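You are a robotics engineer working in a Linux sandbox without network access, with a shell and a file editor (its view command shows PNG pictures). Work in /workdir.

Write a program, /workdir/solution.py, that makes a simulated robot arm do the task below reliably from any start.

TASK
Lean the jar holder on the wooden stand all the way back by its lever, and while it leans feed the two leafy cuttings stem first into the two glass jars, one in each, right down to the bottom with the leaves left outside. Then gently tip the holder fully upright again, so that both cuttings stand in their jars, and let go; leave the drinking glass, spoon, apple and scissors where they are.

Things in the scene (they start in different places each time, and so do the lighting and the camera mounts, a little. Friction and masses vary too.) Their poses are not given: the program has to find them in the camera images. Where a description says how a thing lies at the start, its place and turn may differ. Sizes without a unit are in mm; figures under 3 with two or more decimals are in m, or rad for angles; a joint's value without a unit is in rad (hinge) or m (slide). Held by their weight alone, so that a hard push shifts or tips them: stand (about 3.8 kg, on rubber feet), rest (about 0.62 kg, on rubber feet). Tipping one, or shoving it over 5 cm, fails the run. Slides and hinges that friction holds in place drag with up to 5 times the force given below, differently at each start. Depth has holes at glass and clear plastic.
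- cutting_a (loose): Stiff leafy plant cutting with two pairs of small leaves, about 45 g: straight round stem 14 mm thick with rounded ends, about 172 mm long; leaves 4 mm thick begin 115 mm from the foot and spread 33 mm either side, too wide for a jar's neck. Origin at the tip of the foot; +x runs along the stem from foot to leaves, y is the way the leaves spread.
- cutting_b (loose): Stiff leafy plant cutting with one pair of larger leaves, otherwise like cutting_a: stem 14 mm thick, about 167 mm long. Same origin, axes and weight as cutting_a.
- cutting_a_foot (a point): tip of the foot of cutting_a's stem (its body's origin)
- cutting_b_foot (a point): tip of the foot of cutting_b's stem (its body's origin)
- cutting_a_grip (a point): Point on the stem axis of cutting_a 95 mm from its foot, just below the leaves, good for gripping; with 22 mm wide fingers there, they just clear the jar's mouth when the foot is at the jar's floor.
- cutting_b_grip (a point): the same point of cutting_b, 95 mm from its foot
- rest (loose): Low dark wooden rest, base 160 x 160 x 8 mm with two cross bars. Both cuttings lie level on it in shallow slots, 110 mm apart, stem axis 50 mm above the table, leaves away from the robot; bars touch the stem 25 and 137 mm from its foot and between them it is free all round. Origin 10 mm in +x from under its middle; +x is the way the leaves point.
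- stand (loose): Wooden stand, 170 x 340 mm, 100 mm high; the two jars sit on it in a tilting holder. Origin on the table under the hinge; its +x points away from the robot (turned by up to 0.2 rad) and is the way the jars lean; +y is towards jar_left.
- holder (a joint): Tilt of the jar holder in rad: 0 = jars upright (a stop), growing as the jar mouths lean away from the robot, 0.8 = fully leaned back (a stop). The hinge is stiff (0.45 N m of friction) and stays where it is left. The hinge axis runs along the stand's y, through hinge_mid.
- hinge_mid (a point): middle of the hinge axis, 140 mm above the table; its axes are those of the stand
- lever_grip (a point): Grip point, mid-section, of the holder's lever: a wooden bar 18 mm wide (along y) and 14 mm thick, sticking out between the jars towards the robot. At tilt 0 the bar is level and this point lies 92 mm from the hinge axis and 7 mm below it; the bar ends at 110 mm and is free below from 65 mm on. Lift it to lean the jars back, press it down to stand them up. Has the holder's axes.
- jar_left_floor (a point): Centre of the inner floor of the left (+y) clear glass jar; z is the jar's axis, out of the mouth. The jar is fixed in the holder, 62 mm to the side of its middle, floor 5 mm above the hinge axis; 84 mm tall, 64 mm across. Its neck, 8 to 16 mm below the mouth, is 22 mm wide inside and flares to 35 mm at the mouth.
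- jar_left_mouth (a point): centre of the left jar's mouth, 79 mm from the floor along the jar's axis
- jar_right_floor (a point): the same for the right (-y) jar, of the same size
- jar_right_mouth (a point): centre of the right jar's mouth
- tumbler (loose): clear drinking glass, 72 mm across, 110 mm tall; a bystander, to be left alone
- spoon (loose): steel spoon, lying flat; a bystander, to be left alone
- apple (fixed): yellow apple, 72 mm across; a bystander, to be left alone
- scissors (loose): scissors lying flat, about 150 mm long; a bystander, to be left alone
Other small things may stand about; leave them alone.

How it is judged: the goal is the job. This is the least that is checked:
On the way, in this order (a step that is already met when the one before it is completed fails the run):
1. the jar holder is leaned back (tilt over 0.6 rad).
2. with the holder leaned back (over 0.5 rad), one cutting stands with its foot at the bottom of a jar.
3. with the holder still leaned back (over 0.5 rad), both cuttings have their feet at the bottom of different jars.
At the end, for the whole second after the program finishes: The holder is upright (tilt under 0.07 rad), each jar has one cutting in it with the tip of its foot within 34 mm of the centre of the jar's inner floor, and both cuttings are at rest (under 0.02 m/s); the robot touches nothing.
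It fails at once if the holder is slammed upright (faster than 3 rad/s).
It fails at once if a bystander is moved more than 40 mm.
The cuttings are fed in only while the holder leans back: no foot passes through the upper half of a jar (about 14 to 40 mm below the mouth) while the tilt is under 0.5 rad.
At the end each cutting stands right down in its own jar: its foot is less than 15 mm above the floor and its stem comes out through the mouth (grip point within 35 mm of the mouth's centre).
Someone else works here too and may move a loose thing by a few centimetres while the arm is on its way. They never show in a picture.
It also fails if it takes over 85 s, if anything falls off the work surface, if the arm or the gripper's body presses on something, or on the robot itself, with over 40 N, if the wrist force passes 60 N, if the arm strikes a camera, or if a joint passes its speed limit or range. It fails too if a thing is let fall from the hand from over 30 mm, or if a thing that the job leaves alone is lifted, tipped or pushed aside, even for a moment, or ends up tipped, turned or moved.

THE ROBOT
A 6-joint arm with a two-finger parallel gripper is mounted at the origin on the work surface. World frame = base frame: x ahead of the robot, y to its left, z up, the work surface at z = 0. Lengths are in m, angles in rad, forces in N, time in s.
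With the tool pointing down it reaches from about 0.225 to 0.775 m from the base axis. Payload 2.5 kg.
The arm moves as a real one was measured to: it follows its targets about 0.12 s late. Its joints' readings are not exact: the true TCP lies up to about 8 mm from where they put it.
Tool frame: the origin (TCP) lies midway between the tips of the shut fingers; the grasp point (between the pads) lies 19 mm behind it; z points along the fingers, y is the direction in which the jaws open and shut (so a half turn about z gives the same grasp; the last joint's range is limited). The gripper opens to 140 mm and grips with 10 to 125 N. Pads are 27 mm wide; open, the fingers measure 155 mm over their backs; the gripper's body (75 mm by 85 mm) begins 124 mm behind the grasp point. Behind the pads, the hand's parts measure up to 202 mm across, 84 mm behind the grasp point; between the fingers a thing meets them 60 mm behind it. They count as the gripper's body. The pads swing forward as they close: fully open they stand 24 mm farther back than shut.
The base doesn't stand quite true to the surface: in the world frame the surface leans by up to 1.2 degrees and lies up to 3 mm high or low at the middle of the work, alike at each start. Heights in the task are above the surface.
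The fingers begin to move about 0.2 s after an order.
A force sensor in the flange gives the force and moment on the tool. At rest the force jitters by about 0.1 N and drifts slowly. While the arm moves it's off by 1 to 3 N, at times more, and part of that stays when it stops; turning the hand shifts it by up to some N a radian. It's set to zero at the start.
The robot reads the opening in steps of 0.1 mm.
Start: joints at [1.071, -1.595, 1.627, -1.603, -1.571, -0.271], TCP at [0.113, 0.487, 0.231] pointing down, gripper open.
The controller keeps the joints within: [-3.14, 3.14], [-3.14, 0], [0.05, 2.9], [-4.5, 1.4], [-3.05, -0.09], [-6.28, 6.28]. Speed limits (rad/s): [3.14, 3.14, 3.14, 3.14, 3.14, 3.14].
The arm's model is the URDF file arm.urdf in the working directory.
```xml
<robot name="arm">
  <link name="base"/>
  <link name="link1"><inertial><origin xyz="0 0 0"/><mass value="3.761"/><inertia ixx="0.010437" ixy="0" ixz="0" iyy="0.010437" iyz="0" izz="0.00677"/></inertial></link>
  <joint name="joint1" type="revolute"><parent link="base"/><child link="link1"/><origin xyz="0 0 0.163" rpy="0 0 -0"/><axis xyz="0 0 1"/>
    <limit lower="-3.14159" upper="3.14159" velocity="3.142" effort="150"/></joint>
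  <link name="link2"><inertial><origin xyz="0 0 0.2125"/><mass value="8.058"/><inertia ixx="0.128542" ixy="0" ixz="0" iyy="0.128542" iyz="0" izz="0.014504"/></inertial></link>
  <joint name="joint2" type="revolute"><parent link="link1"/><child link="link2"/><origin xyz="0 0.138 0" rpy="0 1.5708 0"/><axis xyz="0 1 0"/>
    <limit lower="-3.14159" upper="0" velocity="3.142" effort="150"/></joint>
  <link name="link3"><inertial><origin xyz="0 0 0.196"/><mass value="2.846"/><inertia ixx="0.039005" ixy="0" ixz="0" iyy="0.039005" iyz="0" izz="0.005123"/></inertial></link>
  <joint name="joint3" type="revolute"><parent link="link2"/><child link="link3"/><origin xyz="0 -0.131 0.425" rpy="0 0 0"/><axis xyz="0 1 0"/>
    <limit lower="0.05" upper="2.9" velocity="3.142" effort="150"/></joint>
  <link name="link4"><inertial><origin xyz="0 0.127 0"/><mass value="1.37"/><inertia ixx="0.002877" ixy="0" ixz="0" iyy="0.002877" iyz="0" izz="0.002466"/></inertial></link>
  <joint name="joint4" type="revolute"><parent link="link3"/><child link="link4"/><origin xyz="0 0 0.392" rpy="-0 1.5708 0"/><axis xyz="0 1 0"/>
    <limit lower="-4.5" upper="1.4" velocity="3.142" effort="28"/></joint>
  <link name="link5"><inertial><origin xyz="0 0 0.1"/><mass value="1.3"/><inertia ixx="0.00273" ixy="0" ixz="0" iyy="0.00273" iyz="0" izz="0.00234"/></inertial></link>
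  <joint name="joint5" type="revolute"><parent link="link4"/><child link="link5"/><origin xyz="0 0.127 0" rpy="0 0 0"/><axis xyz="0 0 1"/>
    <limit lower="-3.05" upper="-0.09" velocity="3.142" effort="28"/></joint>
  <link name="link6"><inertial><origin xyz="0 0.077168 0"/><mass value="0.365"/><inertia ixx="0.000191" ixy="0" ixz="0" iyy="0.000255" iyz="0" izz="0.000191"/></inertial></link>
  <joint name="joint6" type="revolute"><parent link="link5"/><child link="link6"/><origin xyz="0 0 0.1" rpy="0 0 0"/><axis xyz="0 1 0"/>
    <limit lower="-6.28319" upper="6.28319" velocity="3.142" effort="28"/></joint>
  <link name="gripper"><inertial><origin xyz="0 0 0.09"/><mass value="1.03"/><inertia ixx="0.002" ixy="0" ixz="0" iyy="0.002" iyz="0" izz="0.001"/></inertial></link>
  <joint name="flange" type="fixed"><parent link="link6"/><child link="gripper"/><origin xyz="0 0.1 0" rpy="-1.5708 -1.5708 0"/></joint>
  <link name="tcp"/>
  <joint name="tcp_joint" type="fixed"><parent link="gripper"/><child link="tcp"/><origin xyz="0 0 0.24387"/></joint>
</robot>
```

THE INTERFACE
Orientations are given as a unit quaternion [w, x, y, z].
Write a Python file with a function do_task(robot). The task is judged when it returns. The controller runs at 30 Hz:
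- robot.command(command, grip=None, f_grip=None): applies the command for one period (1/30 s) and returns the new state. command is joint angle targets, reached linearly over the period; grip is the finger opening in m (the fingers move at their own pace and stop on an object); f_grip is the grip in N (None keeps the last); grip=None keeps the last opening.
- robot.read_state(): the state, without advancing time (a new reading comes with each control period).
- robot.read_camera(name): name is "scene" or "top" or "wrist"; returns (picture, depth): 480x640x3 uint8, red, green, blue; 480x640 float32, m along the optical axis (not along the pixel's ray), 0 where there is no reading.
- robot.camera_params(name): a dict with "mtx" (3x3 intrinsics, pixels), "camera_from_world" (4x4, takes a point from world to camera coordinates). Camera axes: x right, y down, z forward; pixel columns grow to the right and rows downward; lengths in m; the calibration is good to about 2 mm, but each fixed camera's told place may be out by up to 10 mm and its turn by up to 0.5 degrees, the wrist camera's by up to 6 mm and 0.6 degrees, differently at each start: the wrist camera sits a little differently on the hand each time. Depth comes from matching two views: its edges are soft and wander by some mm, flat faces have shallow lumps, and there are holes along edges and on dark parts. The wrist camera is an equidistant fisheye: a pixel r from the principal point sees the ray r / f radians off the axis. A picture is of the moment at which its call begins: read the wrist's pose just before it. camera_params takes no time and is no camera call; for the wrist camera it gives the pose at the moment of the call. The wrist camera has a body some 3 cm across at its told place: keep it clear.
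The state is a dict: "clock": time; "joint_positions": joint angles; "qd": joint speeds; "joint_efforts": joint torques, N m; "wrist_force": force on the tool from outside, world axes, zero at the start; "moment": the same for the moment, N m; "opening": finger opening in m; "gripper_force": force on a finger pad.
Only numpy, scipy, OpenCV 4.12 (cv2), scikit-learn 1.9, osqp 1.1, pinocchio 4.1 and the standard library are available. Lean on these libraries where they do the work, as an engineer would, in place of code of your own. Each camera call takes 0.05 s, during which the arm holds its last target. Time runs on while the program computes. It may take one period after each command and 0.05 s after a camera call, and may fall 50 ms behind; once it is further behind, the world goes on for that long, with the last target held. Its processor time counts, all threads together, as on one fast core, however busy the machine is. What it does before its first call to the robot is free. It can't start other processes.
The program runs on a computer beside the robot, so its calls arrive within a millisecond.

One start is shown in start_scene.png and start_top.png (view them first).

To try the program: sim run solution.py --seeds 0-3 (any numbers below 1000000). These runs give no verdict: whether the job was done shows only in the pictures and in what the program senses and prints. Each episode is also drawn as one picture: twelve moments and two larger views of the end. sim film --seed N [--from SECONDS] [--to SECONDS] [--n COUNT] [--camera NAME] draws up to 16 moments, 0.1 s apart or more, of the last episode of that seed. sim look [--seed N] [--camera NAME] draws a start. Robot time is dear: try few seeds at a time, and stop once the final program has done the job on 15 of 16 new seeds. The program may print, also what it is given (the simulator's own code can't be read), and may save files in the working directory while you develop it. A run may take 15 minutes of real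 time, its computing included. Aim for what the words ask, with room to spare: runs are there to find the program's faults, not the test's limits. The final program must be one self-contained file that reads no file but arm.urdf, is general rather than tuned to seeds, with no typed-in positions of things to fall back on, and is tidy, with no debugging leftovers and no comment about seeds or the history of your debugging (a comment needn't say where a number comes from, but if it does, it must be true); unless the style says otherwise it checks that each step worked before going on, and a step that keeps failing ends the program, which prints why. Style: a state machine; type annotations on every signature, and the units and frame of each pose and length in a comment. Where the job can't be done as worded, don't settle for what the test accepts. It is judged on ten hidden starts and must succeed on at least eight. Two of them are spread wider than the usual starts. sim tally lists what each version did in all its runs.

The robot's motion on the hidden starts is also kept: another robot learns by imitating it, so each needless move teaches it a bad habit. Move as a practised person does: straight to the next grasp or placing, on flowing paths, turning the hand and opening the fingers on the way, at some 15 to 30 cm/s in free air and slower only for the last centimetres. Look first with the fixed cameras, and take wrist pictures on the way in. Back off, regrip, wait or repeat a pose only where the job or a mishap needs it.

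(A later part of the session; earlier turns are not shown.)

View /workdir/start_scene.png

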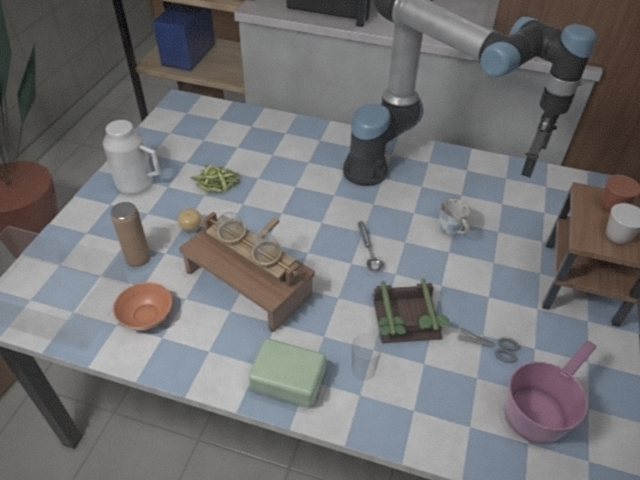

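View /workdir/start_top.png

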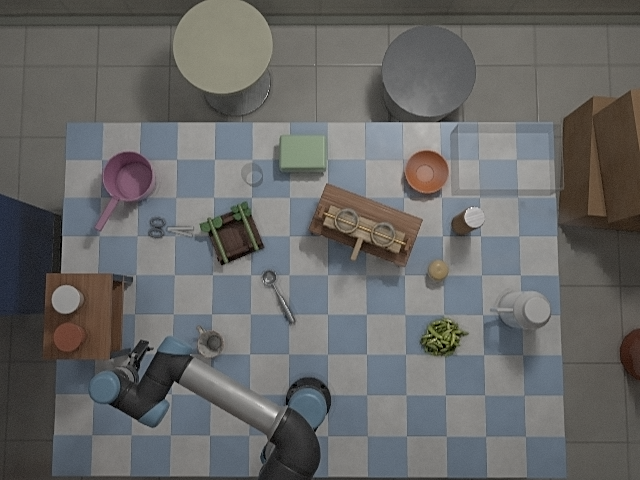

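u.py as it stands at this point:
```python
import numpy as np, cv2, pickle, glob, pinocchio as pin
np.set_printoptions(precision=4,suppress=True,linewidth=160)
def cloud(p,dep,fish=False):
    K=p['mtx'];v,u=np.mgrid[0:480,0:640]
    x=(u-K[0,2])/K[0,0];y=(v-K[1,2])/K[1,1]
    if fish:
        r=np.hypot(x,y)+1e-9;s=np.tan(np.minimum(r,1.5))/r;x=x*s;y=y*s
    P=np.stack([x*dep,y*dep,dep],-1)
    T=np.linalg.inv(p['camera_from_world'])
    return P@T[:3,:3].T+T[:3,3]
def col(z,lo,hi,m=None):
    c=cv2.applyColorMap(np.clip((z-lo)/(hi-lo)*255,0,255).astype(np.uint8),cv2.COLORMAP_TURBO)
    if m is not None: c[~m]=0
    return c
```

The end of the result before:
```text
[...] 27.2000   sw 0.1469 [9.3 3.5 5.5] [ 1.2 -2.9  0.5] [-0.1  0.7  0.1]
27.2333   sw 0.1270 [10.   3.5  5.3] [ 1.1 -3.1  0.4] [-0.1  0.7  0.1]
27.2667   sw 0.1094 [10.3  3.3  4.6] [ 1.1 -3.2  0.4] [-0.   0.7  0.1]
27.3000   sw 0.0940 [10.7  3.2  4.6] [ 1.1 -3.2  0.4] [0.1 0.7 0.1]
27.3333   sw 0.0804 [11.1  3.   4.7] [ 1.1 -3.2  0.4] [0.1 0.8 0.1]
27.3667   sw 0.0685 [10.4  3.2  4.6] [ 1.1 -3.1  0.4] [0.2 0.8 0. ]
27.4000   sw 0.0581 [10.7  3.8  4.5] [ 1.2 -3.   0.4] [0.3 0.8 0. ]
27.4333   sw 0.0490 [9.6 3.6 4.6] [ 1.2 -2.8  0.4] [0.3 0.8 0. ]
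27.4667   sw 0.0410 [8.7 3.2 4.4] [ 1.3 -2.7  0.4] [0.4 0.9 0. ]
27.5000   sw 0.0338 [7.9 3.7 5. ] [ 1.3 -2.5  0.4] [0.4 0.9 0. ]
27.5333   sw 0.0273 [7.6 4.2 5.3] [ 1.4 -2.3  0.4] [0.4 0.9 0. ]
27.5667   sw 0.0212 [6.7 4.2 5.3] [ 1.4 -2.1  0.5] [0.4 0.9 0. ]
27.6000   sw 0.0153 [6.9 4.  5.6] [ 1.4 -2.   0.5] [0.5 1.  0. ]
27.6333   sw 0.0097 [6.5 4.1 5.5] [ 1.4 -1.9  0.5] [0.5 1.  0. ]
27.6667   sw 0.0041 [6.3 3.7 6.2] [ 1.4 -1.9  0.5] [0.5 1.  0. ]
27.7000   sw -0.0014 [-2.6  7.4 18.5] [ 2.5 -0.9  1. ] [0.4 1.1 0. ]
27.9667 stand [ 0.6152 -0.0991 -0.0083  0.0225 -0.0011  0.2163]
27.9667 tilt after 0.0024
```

View /workdir/pics/film_6_1.png

```bash
cd /workdir; cat > sheet.py <<'E'
from u import *
import sys
P,S,m,_=pickle.load(open(f'd/{sys.argv[1]}.pkl','rb'))
idx=[int(a) for a in sys.argv[2:]] or range(len(P))
t=[]
for i in idx:
    im=P[i][3][...,::-1].copy();cv2.putText(im,'%d %.1f'%(i,P[i][1]['clock']),(5,25),0,0.9,(0,255,255),2);t.append(im)
n=5 if len(t)>9 else 3
while len(t)%n:t.append(t[0]*0)
o=np.vstack([np.hstack(t[i:i+n]) for i in range(0,len(t),n)]);cv2.imwrite('m.png',cv2.resize(o,None,fx=1920/o.shape[1],fy=1920/o.shape[1],interpolation=cv2.INTER_AREA))
E
python3 sheet.py 208_491; python3 -c "
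from u import *
P,S,m,_=pickle.load(open('d/208_491.pkl','rb'))
for q,g,s in S:
    t=s['clock']
    if 2.7<t<3.3 or 4.1<t<4.8 or 9.5<t<10.2 or 14.7<t<15.4 or 27.6<t<28.2: print('%.2f'%t,g,'%.4f %.1f'%(s['opening'],s['gripper_force']),s['wrist_force'].round(1),s['qd'].round(2))
"
```

View /workdir/m.png

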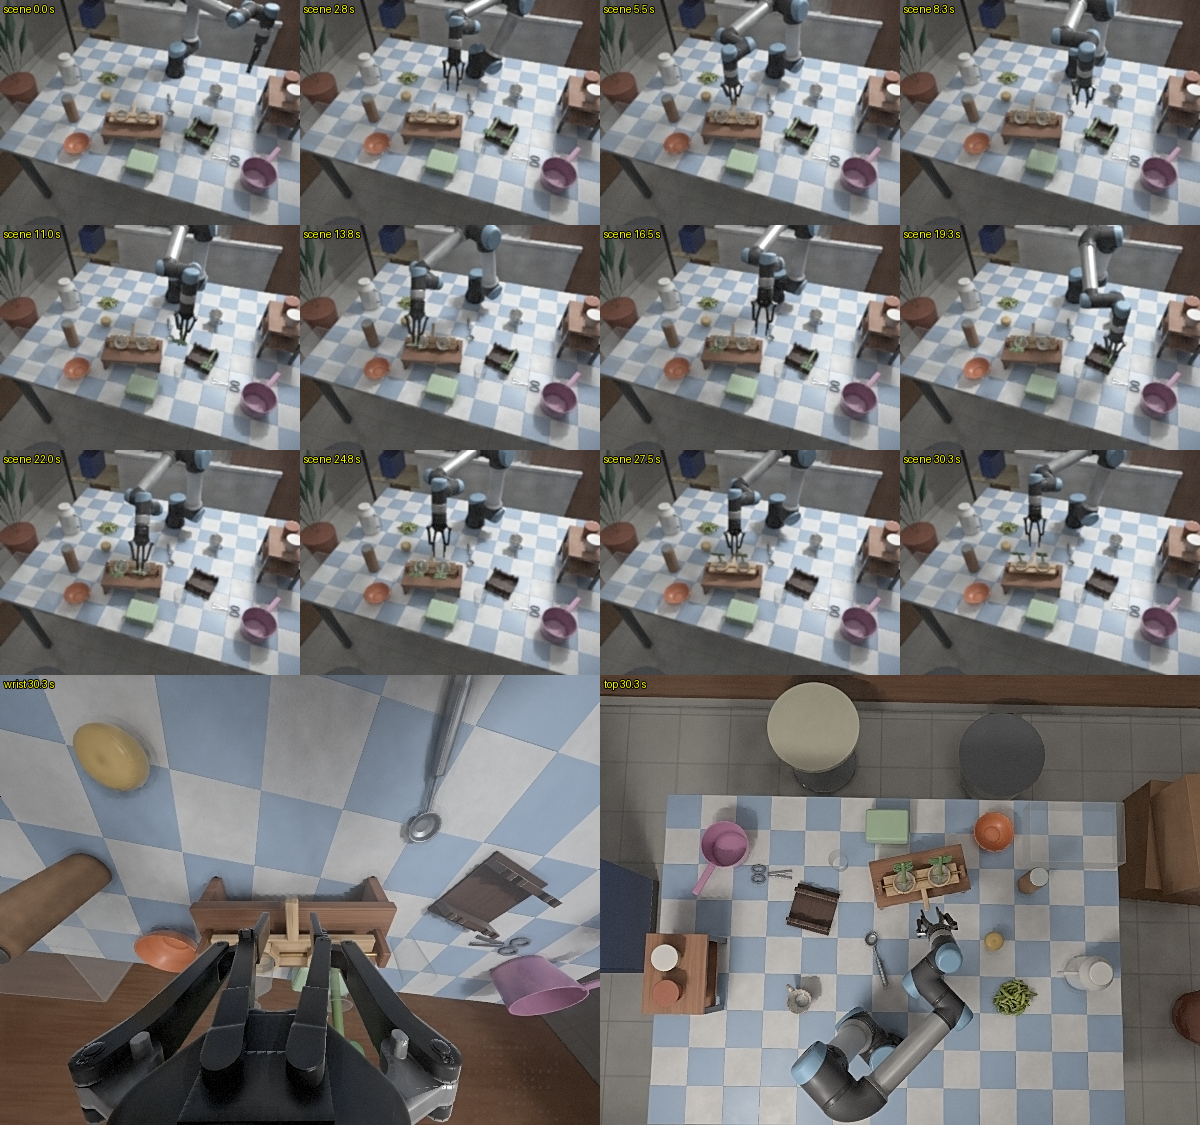

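```text
2.72 0.045 0.0450 0.0 [-1.   4.8  1.3] [-0.76  0.34 -0.02 -0.11  0.42 -1.4 ]
2.75 0.045 0.0450 0.0 [-1.   5.2  2.2] [-0.72  0.37 -0.03 -0.13  0.4  -1.33]
2.78 0.045 0.0450 0.0 [-1.3  6.3  2.6] [-0.68  0.4  -0.05 -0.14  0.37 -1.26]
2.82 0.045 0.0450 0.0 [-2.2  5.   2.1] [-0.63  0.43 -0.05 -0.16  0.34 -1.19]
2.85 0.045 0.0450 0.0 [-0.8  5.3  1.3] [-0.59  0.46 -0.06 -0.18  0.31 -1.11]
2.88 0.045 0.0450 0.0 [-2.5  5.9  1.4] [-0.55  0.48 -0.07 -0.2   0.28 -1.03]
2.92 0.045 0.0450 0.0 [-2.1  4.8  0.8] [-0.5   0.5  -0.07 -0.23  0.25 -0.93]
3.00 0.045 0.0450 0.0 [-4.   1.8 -1.5] [-0.2   0.36 -0.1  -0.08  0.04 -0.42]
3.03 0.045 0.0450 0.0 [-5.9  3.7 -4.6] [ 0.28  0.62 -0.64  0.36 -0.45  0.07]
3.07 0.045 0.0450 0.0 [-7.3  4.1 -3.7] [ 0.71  0.94 -1.27  0.79 -0.89  0.46]
3.10 0.045 0.0450 0.0 [-5.3  4.4 -1.7] [ 0.97  1.2  -1.72  1.15 -1.14  0.7 ]
3.13 0.045 0.0450 0.0 [-4.7  4.8  1.1] [ 1.07  1.38 -2.01  1.42 -1.25  0.81]
3.17 0.045 0.0450 0.0 [-3.   5.1  1.1] [ 1.08  1.5  -2.18  1.61 -1.27  0.84]
3.20 0.045 0.0450 0.0 [-0.3  5.4  0.1] [ 1.05  1.56 -2.27  1.75 -1.24  0.85]
3.23 0.045 0.0450 0.0 [-0.5  5.5 -0.3] [ 0.99  1.61 -2.32  1.85 -1.19  0.83]
3.27 0.045 0.0450 0.0 [-1.1  5.6  0.6] [ 0.92  1.63 -2.35  1.91 -1.13  0.81]
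4.12 0.045 0.0450 0.0 [-3.7  4.3  1.4] [-0.7  -0.82  1.69 -1.68  0.95 -0.57]
4.15 0.045 0.0450 0.0 [-3.4  4.7  0.7] [-0.55 -0.57  1.34 -1.39  0.77 -0.43]
4.18 0.045 0.0450 0.0 [-3.3  4.7  0.1] [-0.42 -0.38  1.05 -1.16  0.61 -0.32]
4.22 0.045 0.0450 0.0 [-3.   4.6  0.1] [-0.32 -0.23  0.83 -0.96  0.48 -0.24]
4.25 0.045 0.0450 0.0 [-2.7  4.5 -0. ] [-0.23 -0.13  0.65 -0.8   0.37 -0.17]
4.28 0.045 0.0450 0.0 [-2.4  5.9 -0.1] [-0.16 -0.05  0.51 -0.67  0.29 -0.11]
4.32 0.045 0.0450 0.0 [-1.5  5.   0.4] [-0.11  0.    0.4  -0.56  0.22 -0.07]
4.35 0.045 0.0450 0.0 [-2.1  5.6  0.9] [-0.07  0.04  0.32 -0.48  0.17 -0.04]
4.38 0.045 0.0450 0.0 [-1.7  6.   0.9] [-0.04  0.06  0.25 -0.41  0.12 -0.02]
4.42 0.045 0.0450 0.0 [-1.4  4.8  0.9] [-0.02  0.08  0.21 -0.36  0.09 -0.  ]
4.45 0.0 0.0450 0.0 [-1.8  5.   0.9] [-0.01  0.08  0.17 -0.31  0.07  0.01]
4.48 0.0 0.0450 0.0 [-1.4  5.5  0.9] [ 0.    0.08  0.13 -0.26  0.04  0.01]
4.52 0.0 0.0450 0.0 [-0.9  5.6  0.6] [ 0.01  0.08  0.1  -0.21  0.03  0.01]
4.55 0.0 0.0450 0.0 [-0.9  6.   0.8] [ 0.01  0.06  0.08 -0.17  0.02  0.01]
4.58 0.0 0.0450 0.0 [-1.3  5.5  1.2] [ 0.    0.05  0.06 -0.13  0.02  0.01]
4.62 0.0 0.0450 0.0 [-1.5  5.3  0.9] [ 0.01  0.03  0.04 -0.09  0.02  0.01]
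4.65 0.0 0.0390 0.0 [-1.4  4.8  1.1] [-0.    0.02  0.03 -0.06  0.01  0.  ]
4.68 0.0 0.0310 0.0 [-1.4  5.8  0.7] [-0.    0.01  0.02 -0.03  0.01  0.  ]
4.72 0.0 0.0226 0.0 [-1.6  5.7  0.8] [ 0.    0.01  0.01 -0.02  0.   -0.  ]
4.75 0.0 0.0156 61.7 [-10.2  11.1   9.6] [-0.02 -0.01 -0.01 -0.01  0.01 -0.  ]
4.78 0.0 0.0154 68.6 [-9.2 11.2  7.8] [ 0.    0.    0.   -0.   -0.01 -0.  ]
9.52 0.045 0.0450 0.0 [0.5 5.1 0.7] [ 0.    0.09  0.11 -0.2   0.   -0.  ]
9.55 0.045 0.0450 0.0 [1.2 5.3 0.5] [ 0.    0.09  0.1  -0.19  0.   -0.  ]
9.58 0.0 0.0450 0.0 [0.3 5.4 0.8] [ 0.    0.08  0.1  -0.17  0.   -0.  ]
9.62 0.0 0.0450 0.0 [0.6 5.  0.7] [ 0.    0.07  0.08 -0.15 -0.   -0.  ]
9.65 0.0 0.0450 0.0 [1.2 4.3 0.3] [-0.    0.06  0.07 -0.13 -0.    0.  ]
9.68 0.0 0.0450 0.0 [1.2 4.6 0.1] [ 0.    0.05  0.05 -0.11  0.    0.  ]
9.72 0.0 0.0450 0.0 [0.9 4.8 0.3] [-0.    0.03  0.04 -0.08 -0.   -0.  ]
9.75 0.0 0.0450 0.0 [0.6 4.8 0.9] [ 0.    0.02  0.03 -0.05 -0.    0.  ]
9.78 0.0 0.0390 0.0 [0.5 4.4 0.3] [-0.    0.02  0.02 -0.03 -0.   -0.  ]
9.82 0.0 0.0310 0.0 [0.4 4.7 0.5] [-0.    0.01  0.01 -0.02 -0.    0.  ]
9.85 0.0 0.0226 0.0 [0.  4.6 0.6] [ 0.    0.    0.   -0.02  0.   -0.  ]
9.88 0.0 0.0143 0.8 [0.7 5.8 0.5] [ 0.    0.    0.   -0.01  0.   -0.  ]
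9.92 0.0 0.0126 24.8 [-0.6  4.3  2.5] [-0.   -0.   -0.   -0.01  0.   -0.  ]
9.95 0.0 0.0126 24.8 [-0.7  4.5  2.5] [ 0. -0. -0. -0. -0. -0.]
9.98 0.0 0.0126 24.8 [-0.4  4.9  2.4] [-0.  0.  0.  0.  0. -0.]
10.02 0.0 0.0126 24.8 [-0.   4.9  1. ] [ 0.   -0.   -0.    0.01  0.    0.  ]
10.05 0.0 0.0126 24.8 [0.3 4.9 0.1] [-0.   -0.   -0.01  0.02 -0.   -0.  ]
10.08 0.0 0.0126 24.7 [ 1.   4.5 -0.2] [-0.   -0.02 -0.02  0.04 -0.    0.  ]
10.12 0.0 0.0126 24.7 [ 0.6  4.5 -0.8] [-0.   -0.03 -0.03  0.07  0.    0.  ]
10.15 0.0 0.0126 24.7 [ 1.1  4.7 -0.5] [-0.   -0.05 -0.05  0.1  -0.   -0.  ]
10.18 0.0 0.0126 24.7 [ 1.3  5.2 -0.8] [ 0.   -0.07 -0.07  0.15  0.   -0.  ]
14.73 0.0 0.0126 24.7 [-2.4  5.4  0.8] [-0.02 -0.01  0.06 -0.03  0.01 -0.02]
14.77 0.0 0.0126 24.7 [-2.1  5.3  0.4] [-0.02 -0.01  0.05 -0.03  0.01 -0.02]
14.80 0.0 0.0126 24.7 [-2.3  5.4  0.4] [-0.02 -0.01  0.05 -0.02  0.01 -0.02]
14.83 0.0 0.0126 24.7 [-1.9  5.5  0.6] [-0.02 -0.01  0.04 -0.03  0.01 -0.02]
14.87 0.0 0.0126 24.7 [-0.1  6.   2.6] [-0.02 -0.01  0.03 -0.04  0.02 -0.02]
14.90 0.045 0.0126 24.7 [1.3 6.6 3.9] [-0.01 -0.01  0.03 -0.03  0.02 -0.02]
14.93 0.045 0.0126 24.7 [1.8 6.8 5.1] [-0.01 -0.01  0.02 -0.02  0.02 -0.01]
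14.97 0.045 0.0126 24.7 [2.6 6.6 5.4] [-0.01 -0.01  0.02 -0.01  0.01 -0.01]
15.00 0.045 0.0126 24.7 [3.2 6.4 5.6] [-0.   -0.    0.01 -0.01  0.01 -0.01]
15.03 0.045 0.0126 24.7 [3.2 6.4 5.9] [ 0.   -0.    0.   -0.01  0.   -0.  ]
15.07 0.045 0.0126 24.7 [3.3 6.7 5.9] [-0. -0.  0. -0.  0. -0.]
15.10 0.045 0.0184 0.0 [-2.2  3.6  1.6] [-0.01  0.01  0.02  0.03 -0.03 -0.  ]
15.13 0.045 0.0266 0.0 [-2.7  4.8  1.3] [-0.    0.01  0.01  0.01 -0.01 -0.  ]
15.17 0.045 0.0349 0.0 [-2.8  4.9  1.2] [-0.  0.  0.  0.  0. -0.]
15.20 0.045 0.0429 0.0 [-2.3  4.8  1.1] [-0. -0.  0.  0.  0. -0.]
15.23 0.045 0.0448 0.0 [-2.6  5.2  1.4] [-0.   -0.01  0.    0.01  0.   -0.  ]
15.27 0.045 0.0450 0.0 [-2.6  5.5  1. ] [-0.01 -0.01  0.01  0.01  0.01 -0.01]
15.30 0.045 0.0450 0.0 [-2.7  5.4  0.4] [-0.01 -0.03  0.01  0.04  0.01 -0.02]
15.33 0.045 0.0450 0.0 [-2.   4.9  0.2] [-0.03 -0.05  0.01  0.06  0.02 -0.03]
15.37 0.045 0.0450 0.0 [-1.5  4.7  0.9] [-0.04 -0.09  0.02  0.1   0.02 -0.04]
27.63 0.0 0.0153 68.5 [ 6.4 11.4  5.6] [-0.09 -0.03  0.17 -0.22  0.15 -0.05]
27.67 0.0 0.0153 68.5 [ 6.2 11.   6.3] [-0.09 -0.03  0.17 -0.21  0.15 -0.05]
27.70 0.0 0.0154 70.1 [-3.2 12.4 18.7] [-0.09 -0.05  0.15 -0.2   0.14 -0.05]
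27.73 0.045 0.0154 71.6 [-13.6  14.7  29. ] [-0.08 -0.05  0.14 -0.18  0.13 -0.05]
27.77 0.045 0.0154 72.4 [-18.5  16.1  35. ] [-0.06 -0.04  0.1  -0.13  0.1  -0.03]
27.80 0.045 0.0154 72.7 [-20.2  16.6  36.7] [-0.04 -0.02  0.07 -0.08  0.06 -0.02]
27.83 0.045 0.0154 72.7 [-19.9  16.7  36.8] [-0.02 -0.01  0.04 -0.06  0.05 -0.02]
27.87 0.045 0.0154 72.9 [-21.2  16.9  37.8] [-0.02 -0.01  0.02 -0.03  0.02 -0.01]
27.90 0.045 0.0154 72.9 [-21.2  16.7  38. ] [-0.01 -0.01  0.02 -0.02  0.01 -0.  ]
27.93 0.045 0.0213 0.0 [-2.1  5.6  1.1] [-0.01  0.03  0.03 -0.01 -0.08 -0.01]
27.97 0.045 0.0295 0.0 [-1.7  5.6  0.7] [-0.01  0.02  0.02 -0.   -0.02 -0.  ]
28.05 0.045 0.0448 0.0 [-0.9  5.5  1.3] [-0.  0.  0. -0. -0. -0.]
28.08 0.045 0.0449 0.0 [-1.1  5.6  1.4] [-0.  0.  0.  0.  0. -0.]
28.12 0.045 0.0450 0.0 [-1.1  5.4  1.4] [-0.   -0.01  0.    0.01  0.   -0.01]
28.15 0.045 0.0450 0.0 [-0.7  5.8  1.1] [-0.01 -0.02 -0.01  0.02  0.   -0.01]
28.18 0.045 0.0450 0.0 [-0.9  5.5  0.7] [-0.01 -0.03 -0.01  0.05  0.   -0.02]
```

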